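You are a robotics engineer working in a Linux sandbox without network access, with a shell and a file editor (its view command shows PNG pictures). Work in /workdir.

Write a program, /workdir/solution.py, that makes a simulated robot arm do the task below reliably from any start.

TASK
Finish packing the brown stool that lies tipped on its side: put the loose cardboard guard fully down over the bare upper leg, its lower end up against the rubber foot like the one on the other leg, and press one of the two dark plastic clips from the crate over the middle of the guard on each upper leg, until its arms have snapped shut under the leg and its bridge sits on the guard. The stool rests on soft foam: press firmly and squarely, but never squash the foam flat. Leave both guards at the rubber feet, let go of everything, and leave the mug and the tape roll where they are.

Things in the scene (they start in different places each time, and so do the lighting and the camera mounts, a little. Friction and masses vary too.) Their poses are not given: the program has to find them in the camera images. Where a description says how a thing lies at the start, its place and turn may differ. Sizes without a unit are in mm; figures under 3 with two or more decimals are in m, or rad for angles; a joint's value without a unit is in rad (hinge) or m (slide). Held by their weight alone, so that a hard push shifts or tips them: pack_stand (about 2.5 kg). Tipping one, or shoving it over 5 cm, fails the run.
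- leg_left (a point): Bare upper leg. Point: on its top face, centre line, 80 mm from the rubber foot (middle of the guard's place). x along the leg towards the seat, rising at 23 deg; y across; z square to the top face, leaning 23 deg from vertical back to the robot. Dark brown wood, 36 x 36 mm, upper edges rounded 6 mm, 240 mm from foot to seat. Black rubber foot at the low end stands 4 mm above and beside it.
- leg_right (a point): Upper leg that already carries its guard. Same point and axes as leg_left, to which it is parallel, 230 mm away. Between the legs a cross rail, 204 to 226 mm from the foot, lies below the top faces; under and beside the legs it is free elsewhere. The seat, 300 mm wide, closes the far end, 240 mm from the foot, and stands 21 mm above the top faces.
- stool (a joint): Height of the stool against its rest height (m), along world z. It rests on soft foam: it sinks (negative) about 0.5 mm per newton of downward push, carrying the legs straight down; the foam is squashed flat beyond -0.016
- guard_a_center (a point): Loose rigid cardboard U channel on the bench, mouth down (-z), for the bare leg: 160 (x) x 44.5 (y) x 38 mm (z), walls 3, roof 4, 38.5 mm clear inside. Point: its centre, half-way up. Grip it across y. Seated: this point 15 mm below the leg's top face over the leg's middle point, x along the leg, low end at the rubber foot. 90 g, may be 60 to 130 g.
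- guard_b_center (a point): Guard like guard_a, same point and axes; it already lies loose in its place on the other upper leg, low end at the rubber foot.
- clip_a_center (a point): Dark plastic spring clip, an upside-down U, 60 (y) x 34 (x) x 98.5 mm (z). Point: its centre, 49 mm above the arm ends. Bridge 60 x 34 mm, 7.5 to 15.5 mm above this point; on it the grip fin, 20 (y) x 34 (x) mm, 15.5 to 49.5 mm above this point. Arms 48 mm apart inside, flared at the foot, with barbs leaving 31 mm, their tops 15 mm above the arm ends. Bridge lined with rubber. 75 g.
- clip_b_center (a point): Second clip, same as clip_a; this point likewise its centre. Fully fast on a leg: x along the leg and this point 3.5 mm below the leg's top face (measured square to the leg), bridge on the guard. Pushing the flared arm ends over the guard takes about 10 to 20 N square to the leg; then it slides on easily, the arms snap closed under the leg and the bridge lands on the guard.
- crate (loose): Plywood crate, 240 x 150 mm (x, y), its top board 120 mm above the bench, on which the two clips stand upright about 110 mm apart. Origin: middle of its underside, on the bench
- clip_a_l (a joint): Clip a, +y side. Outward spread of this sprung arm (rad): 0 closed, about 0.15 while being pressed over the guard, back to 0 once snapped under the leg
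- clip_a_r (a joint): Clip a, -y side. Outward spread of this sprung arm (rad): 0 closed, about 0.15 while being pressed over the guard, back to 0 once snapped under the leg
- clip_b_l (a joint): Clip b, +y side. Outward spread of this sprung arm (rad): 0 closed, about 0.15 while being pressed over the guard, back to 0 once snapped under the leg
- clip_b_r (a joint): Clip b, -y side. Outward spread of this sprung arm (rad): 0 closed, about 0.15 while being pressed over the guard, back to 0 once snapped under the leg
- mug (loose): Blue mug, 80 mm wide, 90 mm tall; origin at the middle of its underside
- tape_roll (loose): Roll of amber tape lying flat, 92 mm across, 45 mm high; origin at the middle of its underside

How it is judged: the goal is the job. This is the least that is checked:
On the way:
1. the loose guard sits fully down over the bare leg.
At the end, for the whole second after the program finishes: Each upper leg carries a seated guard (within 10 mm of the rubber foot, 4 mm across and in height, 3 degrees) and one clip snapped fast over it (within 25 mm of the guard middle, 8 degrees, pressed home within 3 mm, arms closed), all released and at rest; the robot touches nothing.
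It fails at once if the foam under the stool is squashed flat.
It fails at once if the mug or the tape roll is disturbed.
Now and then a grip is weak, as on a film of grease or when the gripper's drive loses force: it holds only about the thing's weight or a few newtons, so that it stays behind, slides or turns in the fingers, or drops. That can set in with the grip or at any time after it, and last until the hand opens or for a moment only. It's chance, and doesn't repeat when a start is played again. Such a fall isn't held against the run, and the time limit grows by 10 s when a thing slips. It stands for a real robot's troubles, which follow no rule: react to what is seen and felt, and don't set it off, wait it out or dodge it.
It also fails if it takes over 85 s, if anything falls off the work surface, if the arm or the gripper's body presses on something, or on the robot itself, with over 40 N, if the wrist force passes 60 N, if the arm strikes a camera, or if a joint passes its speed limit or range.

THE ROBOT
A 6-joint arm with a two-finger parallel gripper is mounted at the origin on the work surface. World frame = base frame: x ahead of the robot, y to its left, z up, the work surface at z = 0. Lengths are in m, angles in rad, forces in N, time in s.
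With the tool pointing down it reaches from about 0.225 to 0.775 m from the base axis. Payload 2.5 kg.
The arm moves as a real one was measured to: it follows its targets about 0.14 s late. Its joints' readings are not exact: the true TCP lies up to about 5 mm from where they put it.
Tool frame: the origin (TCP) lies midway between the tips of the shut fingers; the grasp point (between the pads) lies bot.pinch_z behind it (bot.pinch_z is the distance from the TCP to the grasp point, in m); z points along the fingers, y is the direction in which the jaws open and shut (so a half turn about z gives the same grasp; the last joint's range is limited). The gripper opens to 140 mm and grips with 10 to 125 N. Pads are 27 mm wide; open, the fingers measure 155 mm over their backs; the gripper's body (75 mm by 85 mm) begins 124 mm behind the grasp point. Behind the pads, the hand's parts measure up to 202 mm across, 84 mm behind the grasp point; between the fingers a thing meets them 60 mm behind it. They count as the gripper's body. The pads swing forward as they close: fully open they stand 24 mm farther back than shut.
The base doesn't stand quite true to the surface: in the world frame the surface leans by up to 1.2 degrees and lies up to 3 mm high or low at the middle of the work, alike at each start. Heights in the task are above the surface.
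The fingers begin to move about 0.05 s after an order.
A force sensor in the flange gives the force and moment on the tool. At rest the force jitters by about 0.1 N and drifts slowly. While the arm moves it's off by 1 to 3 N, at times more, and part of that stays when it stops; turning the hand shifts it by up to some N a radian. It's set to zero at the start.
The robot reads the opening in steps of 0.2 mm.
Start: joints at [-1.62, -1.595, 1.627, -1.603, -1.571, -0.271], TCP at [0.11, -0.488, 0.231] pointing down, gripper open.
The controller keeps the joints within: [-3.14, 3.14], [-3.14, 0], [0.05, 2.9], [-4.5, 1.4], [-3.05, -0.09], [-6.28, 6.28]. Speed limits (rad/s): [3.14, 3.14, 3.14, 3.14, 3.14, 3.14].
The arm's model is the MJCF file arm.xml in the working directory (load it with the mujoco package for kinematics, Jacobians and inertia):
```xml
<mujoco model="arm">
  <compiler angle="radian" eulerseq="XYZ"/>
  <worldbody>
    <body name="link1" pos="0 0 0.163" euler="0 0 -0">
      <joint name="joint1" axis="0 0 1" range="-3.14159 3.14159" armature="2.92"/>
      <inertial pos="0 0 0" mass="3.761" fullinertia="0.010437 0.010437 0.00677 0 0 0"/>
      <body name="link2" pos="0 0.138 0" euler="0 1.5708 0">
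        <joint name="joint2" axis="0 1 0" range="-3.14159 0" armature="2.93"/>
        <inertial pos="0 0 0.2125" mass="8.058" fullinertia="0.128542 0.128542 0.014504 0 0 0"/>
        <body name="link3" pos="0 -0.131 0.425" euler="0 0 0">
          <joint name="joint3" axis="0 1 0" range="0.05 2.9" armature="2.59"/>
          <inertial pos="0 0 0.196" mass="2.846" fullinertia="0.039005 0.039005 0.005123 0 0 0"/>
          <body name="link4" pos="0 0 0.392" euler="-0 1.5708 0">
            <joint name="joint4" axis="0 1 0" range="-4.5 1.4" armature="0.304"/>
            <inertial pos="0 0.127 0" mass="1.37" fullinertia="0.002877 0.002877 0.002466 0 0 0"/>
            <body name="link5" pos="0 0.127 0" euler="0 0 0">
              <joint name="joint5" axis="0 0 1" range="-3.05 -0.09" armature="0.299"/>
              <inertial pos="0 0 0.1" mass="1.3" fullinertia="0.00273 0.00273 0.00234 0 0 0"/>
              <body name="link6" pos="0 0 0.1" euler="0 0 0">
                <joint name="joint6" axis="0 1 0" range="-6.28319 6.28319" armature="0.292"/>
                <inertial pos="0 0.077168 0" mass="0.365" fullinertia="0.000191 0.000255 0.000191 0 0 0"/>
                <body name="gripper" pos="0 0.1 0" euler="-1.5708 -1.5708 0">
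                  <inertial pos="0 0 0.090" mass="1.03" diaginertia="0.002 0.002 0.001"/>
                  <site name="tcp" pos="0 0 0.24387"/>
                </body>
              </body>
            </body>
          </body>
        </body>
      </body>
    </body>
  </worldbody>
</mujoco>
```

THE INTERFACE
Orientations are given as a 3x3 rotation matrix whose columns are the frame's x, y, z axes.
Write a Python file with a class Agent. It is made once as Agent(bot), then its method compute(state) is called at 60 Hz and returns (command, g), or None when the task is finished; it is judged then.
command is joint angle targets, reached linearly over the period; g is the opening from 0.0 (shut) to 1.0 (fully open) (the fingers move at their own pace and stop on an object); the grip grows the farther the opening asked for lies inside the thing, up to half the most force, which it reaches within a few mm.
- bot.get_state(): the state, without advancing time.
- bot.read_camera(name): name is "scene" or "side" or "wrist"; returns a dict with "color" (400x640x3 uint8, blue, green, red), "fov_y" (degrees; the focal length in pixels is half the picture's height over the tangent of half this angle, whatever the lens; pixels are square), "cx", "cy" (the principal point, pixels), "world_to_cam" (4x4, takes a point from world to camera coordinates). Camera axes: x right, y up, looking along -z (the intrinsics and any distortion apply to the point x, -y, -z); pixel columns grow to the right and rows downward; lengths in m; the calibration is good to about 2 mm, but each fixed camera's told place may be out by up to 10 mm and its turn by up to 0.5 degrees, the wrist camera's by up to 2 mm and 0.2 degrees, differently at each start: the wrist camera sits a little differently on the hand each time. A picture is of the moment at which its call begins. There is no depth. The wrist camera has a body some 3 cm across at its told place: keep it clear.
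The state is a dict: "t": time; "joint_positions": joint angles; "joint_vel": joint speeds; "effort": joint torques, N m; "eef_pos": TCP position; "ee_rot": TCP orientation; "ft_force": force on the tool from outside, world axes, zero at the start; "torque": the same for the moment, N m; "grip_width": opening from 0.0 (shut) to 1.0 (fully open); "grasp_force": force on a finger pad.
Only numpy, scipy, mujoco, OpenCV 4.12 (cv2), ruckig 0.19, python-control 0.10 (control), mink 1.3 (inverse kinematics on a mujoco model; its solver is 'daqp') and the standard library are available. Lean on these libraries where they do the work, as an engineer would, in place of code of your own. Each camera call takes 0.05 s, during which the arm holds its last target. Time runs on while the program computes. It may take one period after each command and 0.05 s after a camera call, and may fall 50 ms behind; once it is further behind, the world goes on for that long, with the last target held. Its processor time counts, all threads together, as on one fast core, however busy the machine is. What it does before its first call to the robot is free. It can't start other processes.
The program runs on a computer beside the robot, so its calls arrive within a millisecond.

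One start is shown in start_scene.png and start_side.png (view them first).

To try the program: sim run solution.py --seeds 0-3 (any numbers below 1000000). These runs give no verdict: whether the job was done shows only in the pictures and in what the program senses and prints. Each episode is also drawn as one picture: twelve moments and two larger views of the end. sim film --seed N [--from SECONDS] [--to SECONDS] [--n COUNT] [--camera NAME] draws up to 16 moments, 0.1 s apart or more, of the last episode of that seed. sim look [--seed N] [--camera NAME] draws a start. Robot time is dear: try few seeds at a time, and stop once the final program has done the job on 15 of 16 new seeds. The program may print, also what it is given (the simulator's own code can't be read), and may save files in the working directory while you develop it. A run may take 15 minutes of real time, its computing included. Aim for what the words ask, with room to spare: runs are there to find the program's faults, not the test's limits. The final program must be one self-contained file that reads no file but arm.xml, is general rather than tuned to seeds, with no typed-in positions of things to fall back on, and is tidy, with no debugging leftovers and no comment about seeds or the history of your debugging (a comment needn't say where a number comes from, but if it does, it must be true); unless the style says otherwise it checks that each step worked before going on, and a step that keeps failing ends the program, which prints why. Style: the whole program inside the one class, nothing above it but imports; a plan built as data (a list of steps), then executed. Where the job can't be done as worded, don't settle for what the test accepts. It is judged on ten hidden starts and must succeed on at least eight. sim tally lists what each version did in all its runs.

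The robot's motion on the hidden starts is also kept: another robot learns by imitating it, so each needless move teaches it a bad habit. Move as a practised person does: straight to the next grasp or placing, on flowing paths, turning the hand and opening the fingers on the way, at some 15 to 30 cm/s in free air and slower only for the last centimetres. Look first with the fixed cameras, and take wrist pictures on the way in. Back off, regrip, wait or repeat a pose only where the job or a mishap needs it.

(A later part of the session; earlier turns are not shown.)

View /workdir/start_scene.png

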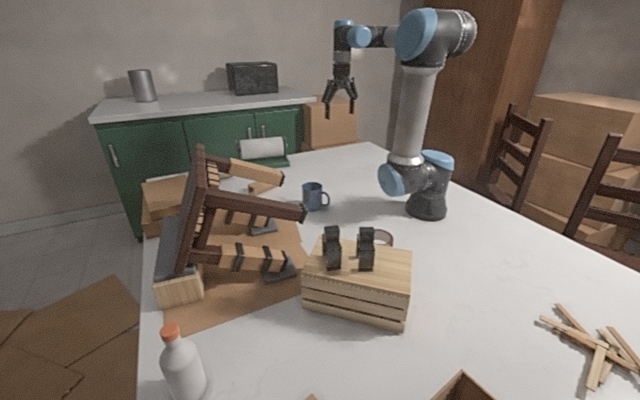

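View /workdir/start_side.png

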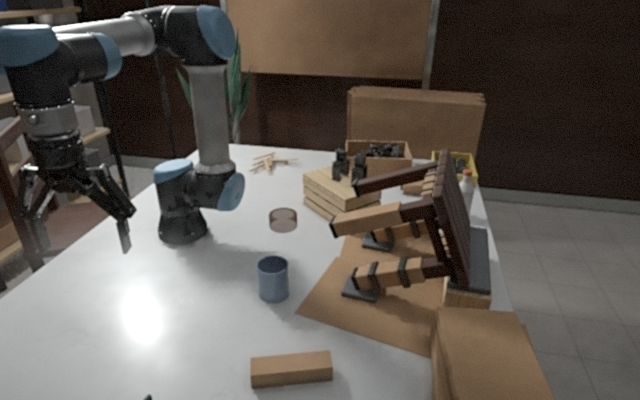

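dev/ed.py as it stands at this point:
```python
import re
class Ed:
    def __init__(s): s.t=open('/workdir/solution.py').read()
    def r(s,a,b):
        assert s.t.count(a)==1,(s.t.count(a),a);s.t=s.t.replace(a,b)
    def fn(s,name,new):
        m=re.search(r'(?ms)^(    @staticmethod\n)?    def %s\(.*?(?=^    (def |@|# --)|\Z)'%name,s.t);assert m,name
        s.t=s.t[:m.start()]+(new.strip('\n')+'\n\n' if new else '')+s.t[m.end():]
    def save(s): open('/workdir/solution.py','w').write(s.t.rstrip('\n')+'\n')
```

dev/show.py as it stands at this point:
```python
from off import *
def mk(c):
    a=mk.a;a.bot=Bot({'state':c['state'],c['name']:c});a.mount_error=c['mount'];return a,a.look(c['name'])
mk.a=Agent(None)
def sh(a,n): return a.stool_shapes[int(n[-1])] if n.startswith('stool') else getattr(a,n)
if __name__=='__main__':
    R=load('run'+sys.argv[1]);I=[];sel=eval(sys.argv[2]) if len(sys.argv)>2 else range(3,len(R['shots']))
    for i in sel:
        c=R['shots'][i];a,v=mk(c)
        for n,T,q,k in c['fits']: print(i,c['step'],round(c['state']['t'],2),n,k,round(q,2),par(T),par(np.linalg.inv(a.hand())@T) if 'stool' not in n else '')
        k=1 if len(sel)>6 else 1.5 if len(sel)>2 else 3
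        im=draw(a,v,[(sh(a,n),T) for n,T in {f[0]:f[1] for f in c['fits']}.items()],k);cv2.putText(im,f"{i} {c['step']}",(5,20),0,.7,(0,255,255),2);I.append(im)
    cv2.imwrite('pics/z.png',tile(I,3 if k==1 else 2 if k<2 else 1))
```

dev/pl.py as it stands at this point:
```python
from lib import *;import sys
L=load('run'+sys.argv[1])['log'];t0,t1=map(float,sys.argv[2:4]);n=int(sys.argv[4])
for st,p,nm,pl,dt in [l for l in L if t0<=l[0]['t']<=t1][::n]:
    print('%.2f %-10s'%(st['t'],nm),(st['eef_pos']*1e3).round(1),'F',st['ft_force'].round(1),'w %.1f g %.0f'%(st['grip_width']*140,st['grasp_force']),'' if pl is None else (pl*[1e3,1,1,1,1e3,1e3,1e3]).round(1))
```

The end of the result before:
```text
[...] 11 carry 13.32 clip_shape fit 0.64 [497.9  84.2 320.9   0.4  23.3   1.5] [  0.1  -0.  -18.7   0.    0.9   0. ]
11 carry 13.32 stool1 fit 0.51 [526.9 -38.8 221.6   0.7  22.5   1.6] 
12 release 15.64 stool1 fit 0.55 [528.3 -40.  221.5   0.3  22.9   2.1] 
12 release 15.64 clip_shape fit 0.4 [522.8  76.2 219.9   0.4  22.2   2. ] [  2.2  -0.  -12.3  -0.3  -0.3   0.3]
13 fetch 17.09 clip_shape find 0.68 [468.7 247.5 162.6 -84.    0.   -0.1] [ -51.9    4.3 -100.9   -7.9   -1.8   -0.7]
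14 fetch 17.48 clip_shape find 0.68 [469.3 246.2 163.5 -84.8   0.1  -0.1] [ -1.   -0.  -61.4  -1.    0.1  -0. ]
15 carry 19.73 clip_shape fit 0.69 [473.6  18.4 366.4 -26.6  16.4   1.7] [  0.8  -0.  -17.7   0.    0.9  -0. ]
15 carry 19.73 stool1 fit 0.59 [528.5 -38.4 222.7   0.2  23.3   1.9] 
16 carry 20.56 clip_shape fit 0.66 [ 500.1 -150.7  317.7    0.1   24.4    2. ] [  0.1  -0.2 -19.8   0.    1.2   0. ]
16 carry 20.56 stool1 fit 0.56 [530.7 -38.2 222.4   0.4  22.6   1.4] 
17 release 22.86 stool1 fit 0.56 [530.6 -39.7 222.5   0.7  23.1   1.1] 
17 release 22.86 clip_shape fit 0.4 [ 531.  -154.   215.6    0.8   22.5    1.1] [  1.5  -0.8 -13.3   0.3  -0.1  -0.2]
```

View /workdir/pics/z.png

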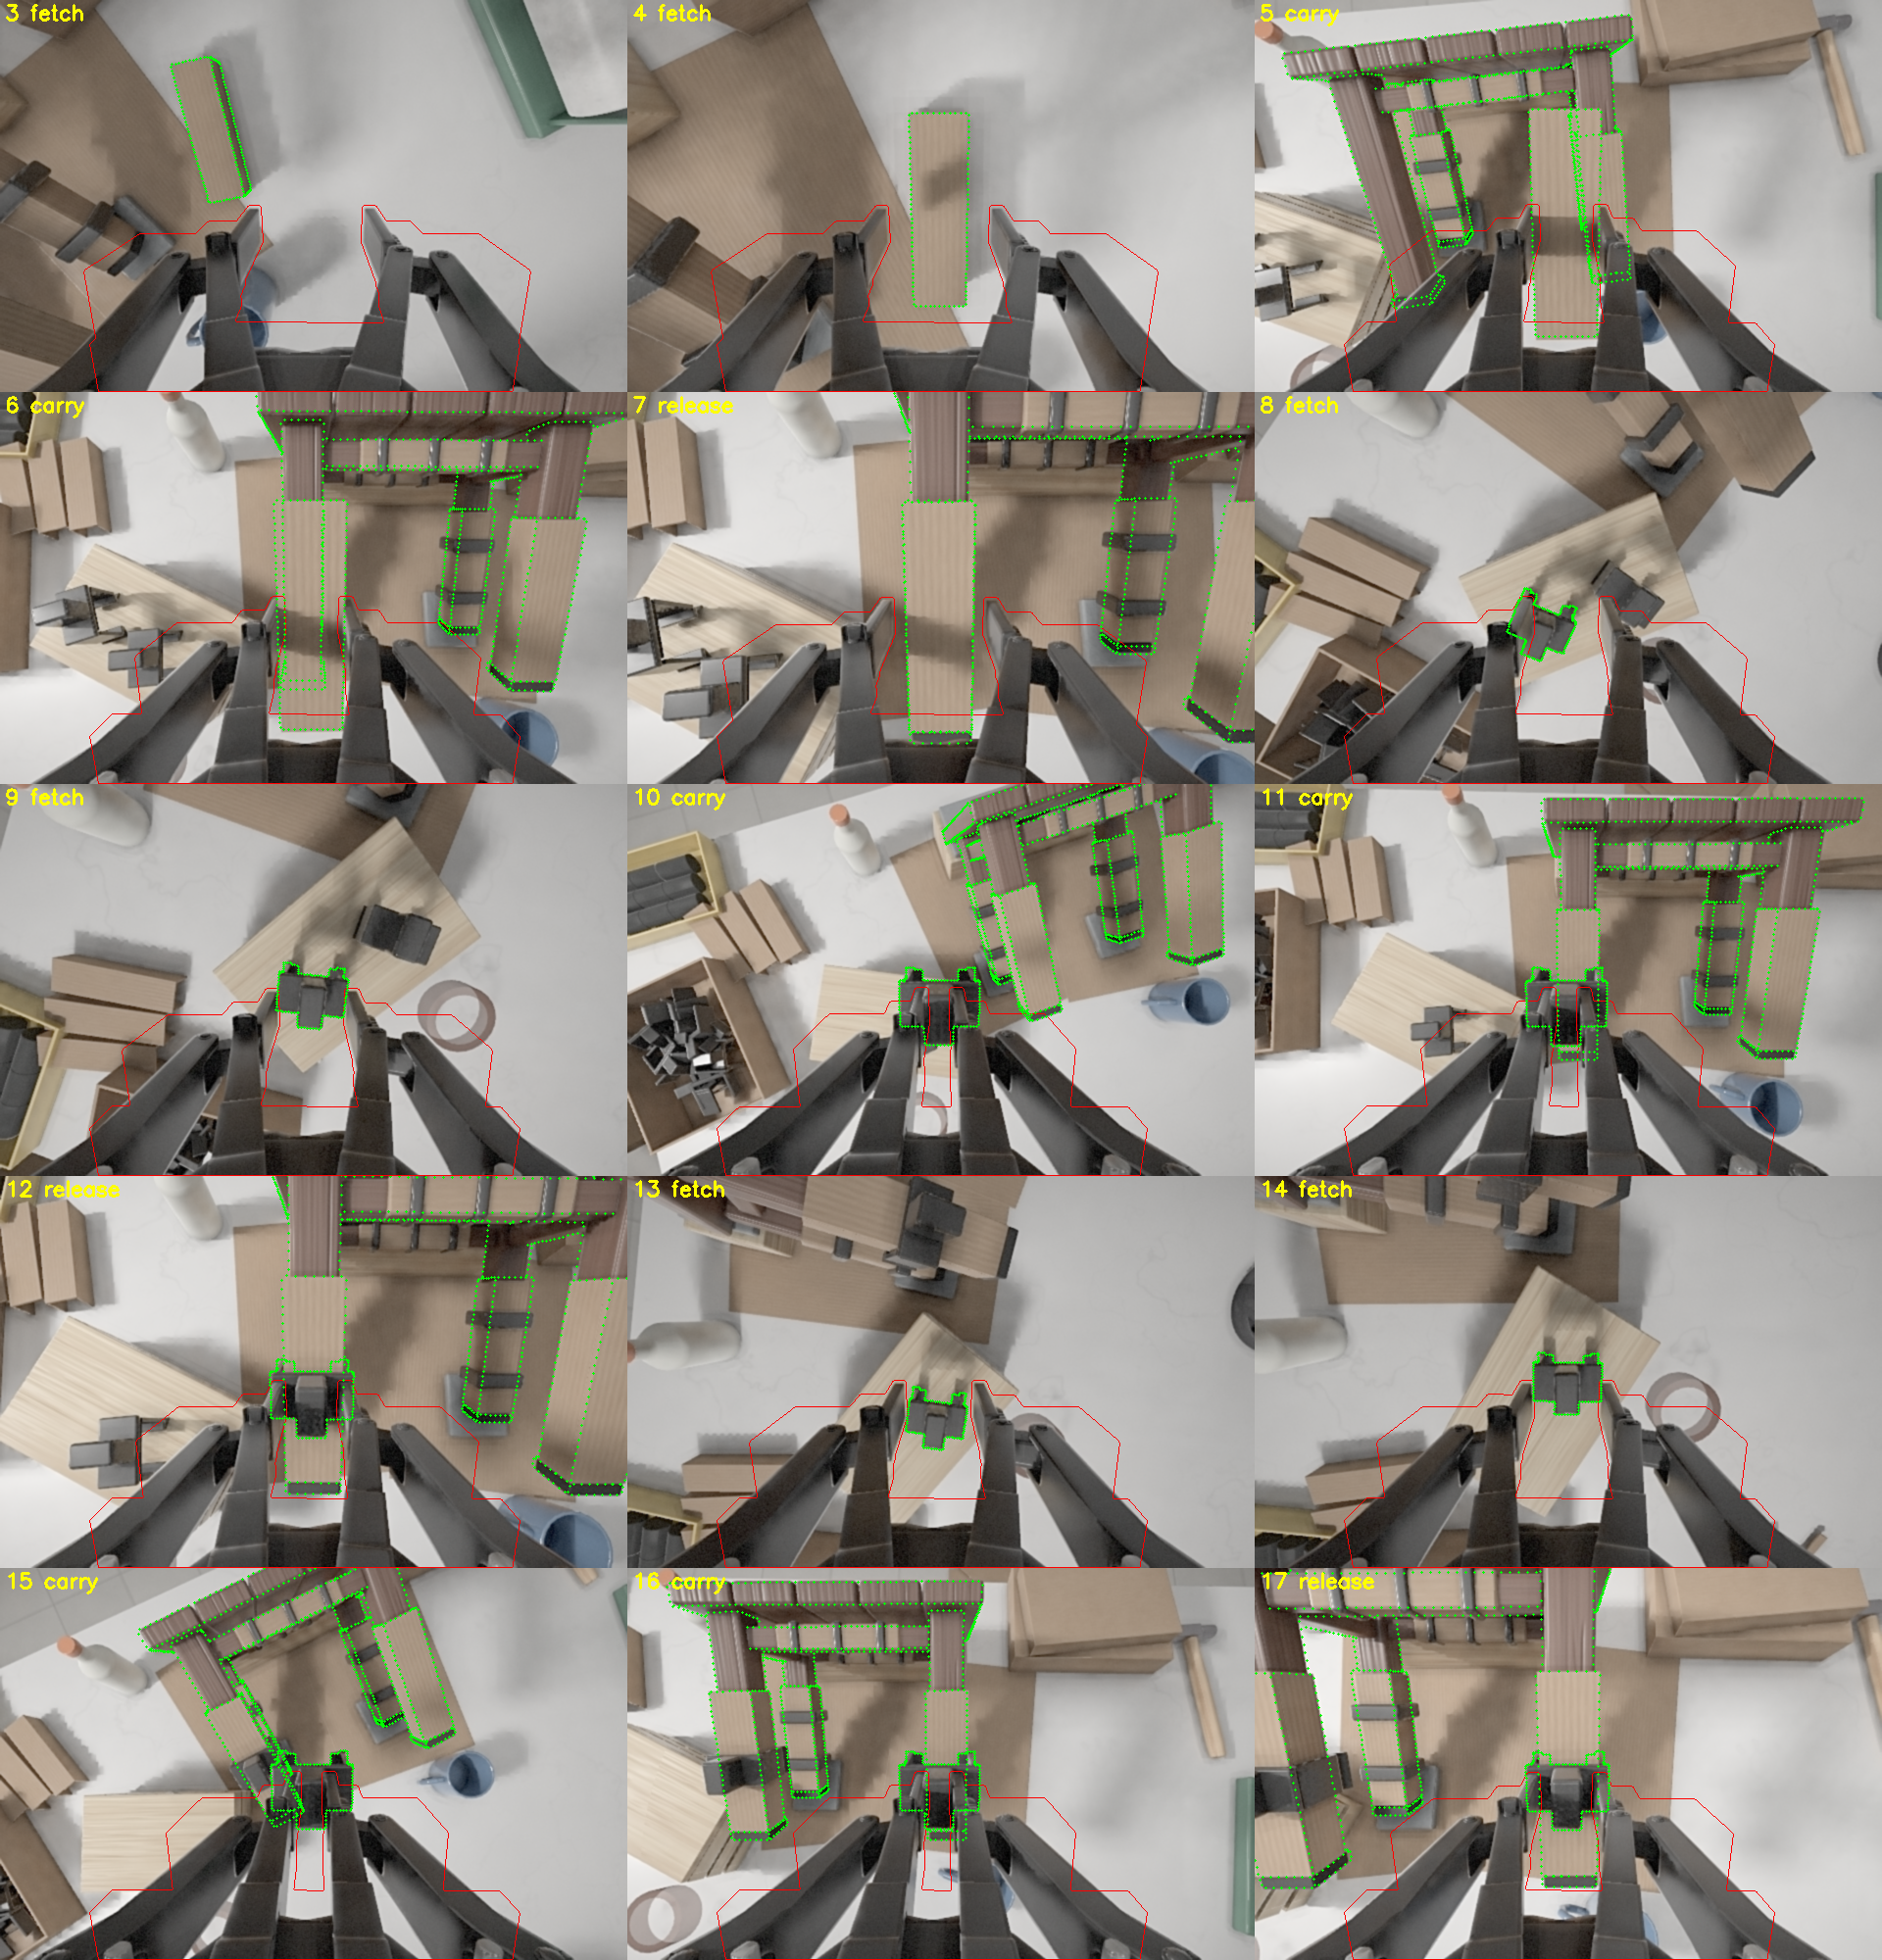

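```bash
cd /workdir/dev; python - <<'E'
from ed import Ed
e=Ed()
e.r("(-38, 7, -65, 65, 130, 140)","(-38, -6, -90, 90, 130, 140)")
e.r("(-19, 19, y - 1, y + 45, z + 72, z + 110), ","(-19, 19, y - 1, y + 50, z + 72, z + 110), (-19, 19, 5 + y / 2, y + 60, 115, 150),\n                           ")
e.r('''"""How far upper arm and forearm are from being stretched straight (link lengths as in arm.xml)."""''','''"""How far the arm is from being stretched straight (link lengths as in arm.xml) or folded up."""''')
e.r("        return 0.817 - np.hypot(ahead, wrist[:, 2] - 0.163 + 0.1 * np.sin(lean))","        stretch = np.hypot(ahead, wrist[:, 2] - 0.163 + 0.1 * np.sin(lean))\n        return np.minimum.reduce([0.817 - stretch, radius - 0.2, np.hypot(places[:, 0], places[:, 1]) - 0.22])")
e.save()
E
OMP_NUM_THREADS=1 python t5.py | tail -4
cat > t6.py <<'E'
from show import *
a=mk.a
for sd in(1,2,3,4):
    R=load(f'run{sd}')
    for c in R['shots'][3:]:
        if c['step']=='fetch': print(sd,c['fits'][0][0],par(c['fits'][0][1])[:3])
    L=R['log']
    for i in range(1,len(L)):
        if L[i][2]=='carry' and L[i-1][2]=='fetch': print('  grasp Fz',[round(l[0]['ft_force'][2]) for l in L[i-14:i+10]])
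    for k,g in __import__('itertools').groupby(L,lambda l:l[2]):
        g=list(g)
        if k=='snap_clip':
            P=np.array([l[3] for l in g if l[3] is not None]);m=P[:,0]>.02;j=P[m,3].argmax();print('  snap',P[j,0]*1e3,P[j,3],'home',P[~m][P[~m,3].argmax(),0]*1e3,'gf',min(l[0]['grasp_force'] for l in g))
P=load('survey')['pics'];vs=[]
for p in P[9:14]: p.update(name='wrist',mount=np.array([-.0012,-.0012,0]));vs.append(mk(p)[1])
for T in(a.frame(.537,.2836,.166,.5),a.frame(.433,.2355,.166,.33)): r=a.fit(vs,a.clip_shape,T,[.01]*3+[.02,.02,.1],(6,4,3,2));print(par(r.frame),r.quality)
I=[]
for sd,i in((3,14),(1,14),(4,10),(1,10)):
    c=load(f'run{sd}')['shots'][i];a,v=mk(c);T=c['fits'][0][1];u=a.project(v,T[:3,3])*7
    I.append(cv2.getRectSubPix(draw(a,v,[(a.clip_shape,T)],7),(800,760),(float(u[0]),float(u[1]))))
cv2.imwrite('pics/z.png',tile(I,2))
E
python t6.py
```

View /workdir/pics/z.png

```text
14 0.95/1.1 z0.23 c27  13ms | 0.42/1.4 z0.28 c32  19ms | 0.77/1.2 z0.31 c54  13ms | 0.52/1.2 z0.33 c29  16ms | 0.39/1.3 z0.28 c34  13ms | 0.64/1.2 z0.35 c30  15ms
15 0.93/1.1 z0.24 c23  15ms | 0.41/1.3 z0.28 c31  16ms | 0.59/1.3 z0.29 c45  13ms | 0.36/1.3 z0.33 c33  13ms | 0.37/1.4 z0.29 c31  12ms | 0.60/1.2 z0.35 c38  15ms
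[ 0.2158  1.0777  0.2312 15.7496 10.5319  0.5433  0.      0.7223  0.2552]
[ 1.078   1.9287  0.4117 55.6624 84.3079  2.407   0.      1.8213  0.6117]
1 guard_shape [481.5 274.4  19.6]
1 guard_shape [480.8 273.4  20.4]
1 clip_shape [ 545.5 -378.3  161.6]
1 clip_shape [ 544.7 -380.4  155.8]
1 clip_shape [ 542.3 -265.9  167.1]
1 clip_shape [ 545.9 -263.7  160.9]
  grasp Fz [1, 0, 0, 0, 0, 1, 1, 1, 1, 1, 1, 1, 1, 15, 8, 9, 8, 9, 6, 2, 0, -1, -2, -2]
  grasp Fz [1, 1, 1, 1, 1, 1, 1, 1, 1, 1, 1, 1, 1, 7, 5, 4, 3, 3, 3, 2, 0, 0, -1, -1]
  grasp Fz [0, 0, 1, 0, 0, 0, 0, 0, 1, 0, 0, 0, 0, 5, 6, 4, 3, 3, 2, 1, 0, -1, -2, -2]
  snap 47.20967832656404 12.043771982411725 home -0.6079677859181951 gf 62.2204864025116
  snap 46.43344913049754 24.012861954138238 home 0.6479313177977569 gf 63.32834551405199
2 guard_shape [ 514.7 -268.9    9.9]
2 guard_shape [ 513.6 -268.9    8.8]
2 clip_shape [428.3 241.3 166.6]
2 clip_shape [433.  235.5 165.8]
2 clip_shape [536.8 285.7 164.6]
2 clip_shape [537.  283.6 164.3]
  grasp Fz [1, 1, 0, 1, 0, 0, 1, 0, 1, 0, 0, 1, 1, 16, 8, 9, 8, 8, 6, 2, 0, -1, -2, -2]
  grasp Fz [-1, -1, -1, 0, 0, 0, 0, 0, 0, 3, 4, 9, 10, 14, 13, 12, 12, 11, 10, 8, 5, 1, -2, -2]
  grasp Fz [0, 0, 0, 2, 6, 7, 11, 13, 12, 11, 24, 25, 26, 25, 23, 23, 23, 23, 22, 20, 16, 12, 6, 1]
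  snap 46.8630984108834 15.221179522376243 home -0.8369363333452888 gf 61.60094618797302
  snap 43.912557002286476 21.122760064355084 home -3.102184105712766 gf 64.65864074765705
3 guard_shape [ 561.8 -333.7   10.8]
3 guard_shape [ 560.5 -333.3   10. ]
3 clip_shape [511.2 325.6 165. ]
3 clip_shape [511.9 325.  164.9]
3 clip_shape [468.7 247.5 162.6]
3 clip_shape [469.3 246.2 163.5]
  grasp Fz [-1, -1, 0, -1, -1, -1, -1, -1, -1, -1, -1, 0, -1, 13, 5, 1, 4, 5, 3, 0, -2, -2, -2, -2]
  grasp Fz [-1, -2, -2, 0, 4, 5, 11, 15, 17, 19, 19, 19, 19, 21, 17, 20, 20, 20, 19, 16, 14, 9, 4, -2]
  grasp Fz [-1, -1, -1, 2, 6, 7, 13, 16, 17, 19, 21, 21, 25, 27, 22, 24, 24, 24, 23, 20, 17, 12, 6, 0]
  snap 41.48616149313186 17.544367097455382 home -4.588621600327525 gf 65.51995513786096
  snap 41.25735677104349 15.369595948372757 home -3.950491936563291 gf 70.55690249057079
4 guard_shape [491.6 311.1  18.2]
4 guard_shape [491.9 310.3  18.5]
4 clip_shape [ 515.9 -273.5  161.9]
4 clip_shape [ 514.9 -274.5  156.7]
4 clip_shape [ 576.7 -353.6  159.7]
4 clip_shape [ 576.4 -353.9  154.6]
  grasp Fz [0, 0, 0, 0, 0, 0, -1, 0, 0, 0, 0, 0, 0, 15, 6, 8, 6, 6, 4, 1, -1, -2, -2, -2]
  grasp Fz [0, 0, 1, 0, 1, 0, 0, 0, 1, 1, 0, 1, 0, 6, 5, 4, 4, 4, 3, 2, 0, -1, -1, -2]
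  grasp Fz [-1, 0, 0, 0, 0, 0, 0, 1, 1, 1, 0, 1, 1, 7, 5, 4, 4, 4, 3, 2, 0, -1, -1, -2]
  snap 45.71276395662465 14.73003783456701 home -2.7130754508634407 gf 12.03633338212967
  snap 46.964938452948395 9.609518834140808 home -0.943963358517006 gf 67.6140832901001
[537.1 283.1 166.9  28.3   0.7  -1.1] 0.6132704276922154
[433.2 235.4 169.   20.    0.4  -0.6] 0.6182096460094686
```

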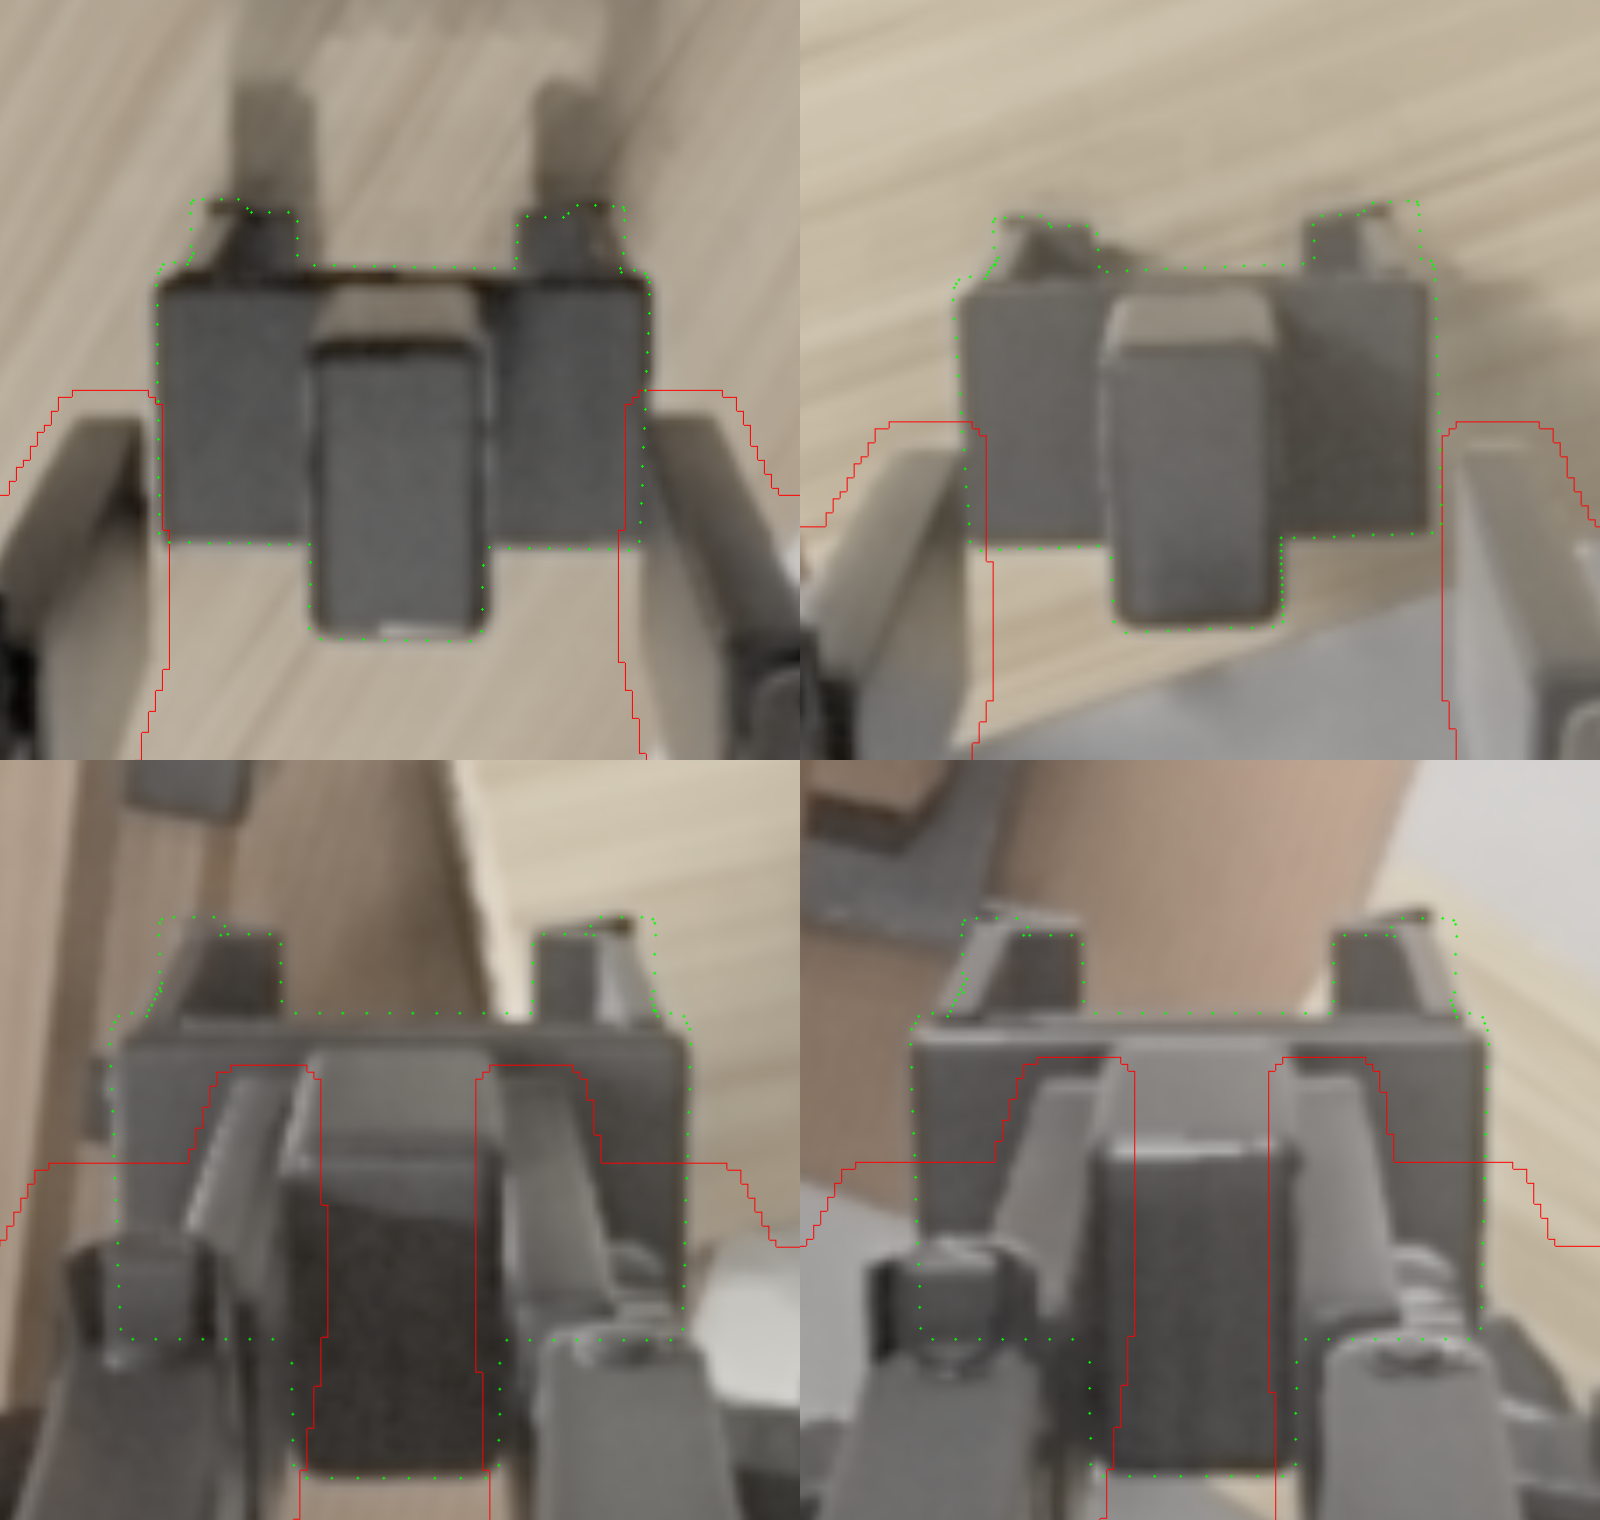

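```bash
cd /workdir/dev; cat > t7.py <<'E'
from show import *
a=mk.a;mode=sys.argv[1]
def sharp(vs,sh,T):
    J,o,w=(np.concatenate(x) for x in zip(*[a.match(v,T,*a.edges(v,sh,T),3) for v in vs]));return (w/(1+(o/.6)**2)).mean()
def opt(p,build,sets,slack,steps):
    def f(p):
        sh=build(**p);return np.mean([sharp(vs,sh,a.fit(vs,sh,T,slack,(3,2)).frame) for vs,T in sets])
    for st in steps:
        sh=build(**p);sets[:]=[(vs,a.fit(vs,sh,T,slack,(4,3,2)).frame) for vs,T in sets];b=f(p)
        for k in p:
            for sg in(1,-1):
                n=0
                while n<4:
                    q=dict(p);q[k]+=sg*st;v=f(q)
                    if v>b: b,p=v,q;n+=1
                    else: break
                if n: break
        print(round(b,4),{k:round(v,2) for k,v in p.items()},flush=True)
    return build(**p)
runs={sd:load(f'run{sd}')['shots'] for sd in(1,2,3,4)}
if mode=='clip':
    P=load('survey')['pics'];vs=[]
    for p in P[9:14]: p.update(name='wrist',mount=np.array([-.0012,-.0012,0]));vs.append(mk(p)[1])
    sets=[(vs,a.frame(.537,.2836,.167,.5)),(vs,a.frame(.433,.2355,.169,.35))]
    def build(bx,by,fx,fy,ft,ax,a0,a1,fl,fz,b0,bz):
        return a.shape([(-bx,bx,-by,by,7.5,15.5),(-fx,fx,-fy,fy,15.5,ft)]+a.pairs((-ax,ax,a0,a1,-44,7.5),(-ax,ax,a0,fl,fz,-44),(-ax,ax,b0,a0,bz,-34)),2.5,outline=True)
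    sh=opt(dict(bx=17,by=30,fx=16.5,fy=9.5,ft=49,ax=15,a0=24,a1=28,fl=32,fz=-49,b0=16,bz=-39),build,sets,[.01]*3+[.02,.02,.1],(.6,.3,.3))
    print([par(T) for _,T in sets])
    for sd,S in runs.items():
        for c in S[3:]:
            if c['step']=='fetch' and c['fits'][0][0]=='clip_shape': print(sd,par(a.fit([mk(c)[1]],sh,c['fits'][0][1],[.01]*3+[.005,.005,.1],(4,3,2)).frame))
elif mode=='pads':
    sets=[]
    for sd in range(16):
        d=load(f'start{sd}');a.bot=Bot(d);a.mount_error=np.zeros(3);a.calibrate_wrist();v=a.lens;sets.append(([v],a.hand()@a.frame(*a.mount_error)))
    def build(x,y0,y1,z): return a.shape(a.pairs((-x,x,y0,y1,z,z+65)),1.5,outline=True)
    opt(dict(x=13,y0=70,y1=77.5,z=25.3),build,sets,[.003,.003,.001,0,0,.004],(.4,.2))
    E=np.array([par(np.linalg.inv(a.hand())@T) for _,T in sets]);print(E[:,:4].T,E.mean(0))
else:
    sets=[]
    for sd,S in runs.items():
        for c in S[3:]:
            if c['step']=='carry' and 'clip' in c['held'][0]:
                v=mk(c)[1];a.cover(v,c['fits'][0][1],a.clip_shape.boxes)
                if 'second' in c['held'][0]: a.cover(v,c['frames'][1],a.clip_shape.boxes)
                sets.append(([v],c['fits'][-1][1]))
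    def build(fx,fw,lw,lt,lb,le,s0,s1,sw,st,r0,r1,rt,ut,uw,gw,wt):
        sq=a.pairs((fx,-80,115-fw,115+fw,-40,4),(-80,le,115-lw,115+lw,lb,lt),(fx,-80,115-lw,115+lw,lb,lt),(-80,80,115-gw,115+gw,-34,4))+[(s0,s1,-sw,sw,-204,st),(r0,r1,-65,65,-38,rt)]
        return a.shape(sq,8,a.pairs((-80,160,115-uw,115+uw,-36,ut),(le,160,97,133,-185,wt),(124,146,103,127,-153,-36),(124,146,65,97,-34,-8)))
    opt(dict(fx=-90,fw=22,lw=22,lt=-146,lb=-188,le=88,s0=160.5,s1=180,sw=149,st=20,r0=121,r1=149,rt=-5,ut=-4,uw=18,gw=22.25,wt=-153),build,sets,[.01]*3+[.02,.02,.1],(1.5,.7,.35))
    for _,T in sets: print(par(T))
E
export OMP_NUM_THREADS=1; for m in clip pads stool; do python t7.py $m > /tmp/$m.txt 2>&1 & done; wait; cat /tmp/clip.txt /tmp/pads.txt /tmp/stool.txt; python pl.py 4 14.5 16.7 4
```

```text
0.5115 {'bx': 16.4, 'by': 29.4, 'fx': 15.9, 'fy': 8.9, 'ft': 47.8, 'ax': 13.8, 'a0': 24.6, 'a1': 28, 'fl': 30.8, 'fz': -46.6, 'b0': 16.6, 'bz': -39}
0.5293 {'bx': 16.4, 'by': 29.4, 'fx': 15.9, 'fy': 8.9, 'ft': 48.1, 'ax': 14.1, 'a0': 24.6, 'a1': 27.7, 'fl': 30.8, 'fz': -47.5, 'b0': 16.9, 'bz': -39}
0.5311 {'bx': 16.4, 'by': 29.4, 'fx': 15.9, 'fy': 9.2, 'ft': 48.1, 'ax': 14.1, 'a0': 24.6, 'a1': 27.7, 'fl': 30.8, 'fz': -47.5, 'b0': 17.2, 'bz': -39}
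[array([537.5, 283.2, 168.8,  27.3,   1.8,  -0.1]), array([432.7, 235.7, 169.4,  18.7,   1.1,  -0. ])]
1 [ 545.4 -379.   161.9   65.3    0.     0.1]
1 [ 545.4 -379.6  160.2   65.3    0.1    0.1]
1 [ 543.6 -265.   166.9  -32.6   -0.1    0. ]
1 [ 545.4 -263.4  161.3  -29.3   -0.1    0. ]
2 [429.1 240.6 165.8  24.   -0.   -0.1]
2 [433.3 235.2 167.9  19.4   0.   -0. ]
2 [537.5 285.8 167.4  26.2  -0.   -0. ]
2 [538.  283.8 168.6  28.7   0.    0.1]
3 [511.  324.8 166.8 -71.6   0.    0. ]
3 [512.6 323.7 170.7 -70.9   0.1  -0. ]
3 [468.7 246.1 167.1 -84.1   0.   -0.1]
3 [469.1 244.8 169.4 -84.9   0.1  -0.1]
4 [ 515.2 -274.   161.1   44.5    0.1    0.1]
4 [ 515.4 -274.3  160.4   45.1    0.2    0.1]
4 [ 576.2 -354.   159.    67.6    0.     0. ]
4 [ 576.7 -353.4  158.4   68.2    0.1    0.1]
0.8573 {'x': 12.2, 'y0': 70, 'y1': 77.9, 'z': 26.1}
0.8727 {'x': 12.2, 'y0': 70, 'y1': 77.9, 'z': 26.1}
[[-1.1 -0.7 -1.4  0.1  0.4  1.6 -0.1 -0.1 -0.5  0.2 -1.  -1.5  0.7  0.1 -0.7  0.3]
 [-1.4  0.4 -1.3 -0.9 -1.1 -1.4 -1.6 -0.5 -0.4 -1.9  0.4 -1.9 -0.7 -2.1 -1.3  1. ]
 [ 0.4  0.4 -0.3  0.7 -1.2 -0.5  0.8  0.4  0.3  0.5 -1.  -0.3  1.   0.8  0.3  1. ]
 [ 0.1  0.1 -0.   0.   0.1  0.   0.   0.1 -0.  -0.   0.1 -0.  -0.   0.   0.1  0. ]] [-0.2313 -0.9187  0.2062  0.0375  0.      0.    ]
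0.5762 {'fx': -91.5, 'fw': 20.5, 'lw': 22, 'lt': -152.0, 'lb': -192.5, 'le': 83.5, 's0': 162.0, 's1': 180, 'sw': 147.5, 'st': 23.0, 'r0': 122.5, 'r1': 147.5, 'rt': -6.5, 'ut': -4, 'uw': 18, 'gw': 22.25, 'wt': -151.5}
0.5855 {'fx': -91.5, 'fw': 20.5, 'lw': 22, 'lt': -152.0, 'lb': -191.1, 'le': 84.2, 's0': 162.0, 's1': 180, 'sw': 148.2, 'st': 23.0, 'r0': 122.5, 'r1': 147.5, 'rt': -6.5, 'ut': -4, 'uw': 18, 'gw': 22.25, 'wt': -152.2}
0.5872 {'fx': -91.5, 'fw': 20.5, 'lw': 22, 'lt': -152.0, 'lb': -191.8, 'le': 83.85, 's0': 162.0, 's1': 180, 'sw': 148.2, 'st': 23.0, 'r0': 122.5, 'r1': 147.5, 'rt': -6.5, 'ut': -4, 'uw': 18, 'gw': 22.25, 'wt': -152.2}
[621.9  49.6 224.5   6.6  23.1   1.8]
[620.7  49.3 224.5   6.8  22.9   1.8]
[620.6  49.6 223.1   6.7  22.9   1.7]
[618.4  49.1 221.4   6.9  23.    1.8]
[617.   67.  224.   -8.2  22.8   1.5]
[618.   67.6 221.2  -8.1  22.7   1.6]
[619.7  67.5 222.3  -8.3  22.8   1.6]
[620.9  68.4 222.6  -8.3  22.8   1.6]
[526.1 -38.8 220.2   0.5  22.6   1.6]
[527.7 -39.9 220.3   0.4  22.7   1.7]
[528.7 -38.4 221.8   0.3  22.9   1.7]
[530.5 -39.2 223.2   0.2  23.    1.8]
[460.8  34.8 222.9  -7.7  22.3   1.5]
[459.8  34.6 222.3  -7.9  22.8   1.7]
[458.1  34.7 221.2  -7.9  21.9   1.9]
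[456.7  34.7 220.3  -7.8  22.6   1.7]
14.51 carry      [413.5 -82.2 324.1] F [ 4.9 -2.   1.3] w 19.3 g 20 
14.57 carry      [414.  -79.8 320.4] F [ 4.4 -1.6  1. ] w 19.3 g 20 
14.64 carry      [415.9 -78.7 315.9] F [ 4.6 -1.   0.2] w 19.3 g 20 
14.71 carry      [418.1 -78.3 311.3] F [ 4.4 -1.1 -0.4] w 19.3 g 20 
14.78 carry      [420.1 -78.2 306.8] F [ 5.3 -2.6  0.2] w 19.3 g 20 
14.84 snap_clip  [421.8 -78.2 302.8] F [ 5.3 -1.4  0.2] w 19.3 g 20 [71.   0.3 -0.6 -0.2  0.   0.  62.5]
14.91 snap_clip  [423.4 -78.3 299.3] F [ 5.2 -2.1 -0.9] w 19.3 g 20 [67.   0.   0.2 -1.1  0.   0.  58.5]
14.97 snap_clip  [424.9 -78.4 295.8] F [ 5.5 -2.  -0.2] w 19.3 g 20 [63.2  0.2 -0.4 -0.6  0.   0.  54.5]
15.04 snap_clip  [426.4 -78.5 292.1] F [ 5.2 -2.7  0.3] w 19.3 g 20 [59.2  0.1 -0.4 -0.2  0.   0.  50.5]
15.11 snap_clip  [427.1 -78.5 288. ] F [ 5.  -1.8 -0.3] w 19.3 g 20 [55.3 -0.  -0.8 -0.5  0.   0.  46.5]
15.18 snap_clip  [427.3 -78.4 283.8] F [ 4.9 -1.2 -0.2] w 19.3 g 20 [51.3  0.4  0.3 -1.3  0.   0.  42.5]
15.24 snap_clip  [427.4 -78.4 279.7] F [ 4.  -2.3  4. ] w 19.3 g 21 [48.4  0.9  0.3  2.1  0.   0.  38.5]
15.31 snap_clip  [427.5 -78.4 275.7] F [ 3.  -1.3  8.9] w 19.5 g 21 [46.8  1.4 -0.3  6.7  0.   0.  34.5]
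15.38 snap_clip  [427.6 -78.4 271.9] F [-0.1 -1.6 15.8] w 19.7 g 21 [45.9  1.6  0.  13.   0.   0.  32.1]
15.44 snap_clip  [427.5 -78.3 268.2] F [ 5.2 -2.5  4.6] w 19.7 g 12 [41.8  2.2 -0.1 11.3  0.   0.  29.1]
15.51 snap_clip  [427.1 -78.  264.1] F [ 4.8 -2.   0.1] w 19.7 g 13 [33.3 -0.   0.3  0.5  0.   0.  25.1]
15.57 snap_clip  [427.9 -78.  260.6] F [ 4.4 -1.8  1.3] w 19.7 g 12 [30.   0.5 -0.9  0.8  0.   0.  21.1]
15.64 snap_clip  [429.  -78.1 257. ] F [ 4.9 -2.   1.9] w 19.5 g 18 [26.4 -0.   0.2  1.2  0.   0.  17.1]
15.71 snap_clip  [430.4 -78.2 253.3] F [ 4.  -2.5  1.4] w 19.3 g 20 [22.5 -0.2 -0.4  1.5  0.   0.  13.1]
15.78 snap_clip  [431.9 -78.3 249.6] F [ 4.2 -2.1  1.8] w 19.3 g 20 [18.4  0.2 -0.1  0.9  0.   0.   9.1]
15.84 snap_clip  [433.4 -78.4 246. ] F [ 3.2 -1.8  1.1] w 19.3 g 20 [14.5 -0.5 -0.4  1.6  0.   0.   5.1]
15.91 snap_clip  [435.  -78.6 242.3] F [ 4.8 -1.7  0.6] w 19.3 g 20 [10.6  0.6 -0.8  1.2  0.   0.   1.1]
15.97 snap_clip  [436.2 -78.6 238.4] F [ 4.2 -1.4  0.5] w 19.3 g 20 [ 6.2  0.5 -0.1  0.4  0.   0.  -2.5]
16.04 snap_clip  [436.7 -78.6 234.4] F [ 4.4 -3.1 -0.3] w 19.3 g 20 [ 2.1  0.1 -0.7  0.2  0.   0.  -5.7]
16.11 snap_clip  [436.9 -78.5 230.6] F [ 4.8 -1.9  3.1] w 19.3 g 21 [-1.6 -0.3 -0.6 -0.2  0.   0.  -9.5]
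16.18 snap_clip  [437.  -78.5 227.3] F [-1.6 -0.8  9.5] w 18.0 g 71 [-1.5 -1.3 -0.6  8.2  0.   0.  -9.9]
16.24 snap_clip  [437.  -78.5 225. ] F [-2.6 -0.4 12. ] w 18.0 g 71 [ -2.8  -2.1   0.7  11.7   0.    0.  -10.6]
16.31 snap_clip  [437.1 -78.5 223.9] F [-3.2 -1.3 13.6] w 18.0 g 72 [-2.6 -2.6  0.2 15.   0.   0.  -8.7]
16.38 snap_clip  [437.1 -78.5 224. ] F [-0.7 -1.8 10.5] w 18.0 g 71 [-3.3 -1.6 -0.4 13.8  0.   0.  -4.7]
16.44 snap_clip  [437.1 -78.6 226.1] F [ 2.1 -1.5  7.3] w 18.0 g 70 [-3.4 -0.2 -0.3  9.4  0.   0.  -3.4]
16.51 snap_clip  [437.1 -78.6 228.3] F [ 3.4 -1.4  4.3] w 18.0 g 70 [-2.4  0.2 -0.3  6.5  0.   0.  -2.5]
16.57 release    [437.1 -78.6 229.6] F [ 5.5 -2.3  1.3] w 18.0 g 69 
16.64 release    [437.1 -78.5 230.3] F [ 5.7 -1.7 -0. ] w 31.9 g 0
```

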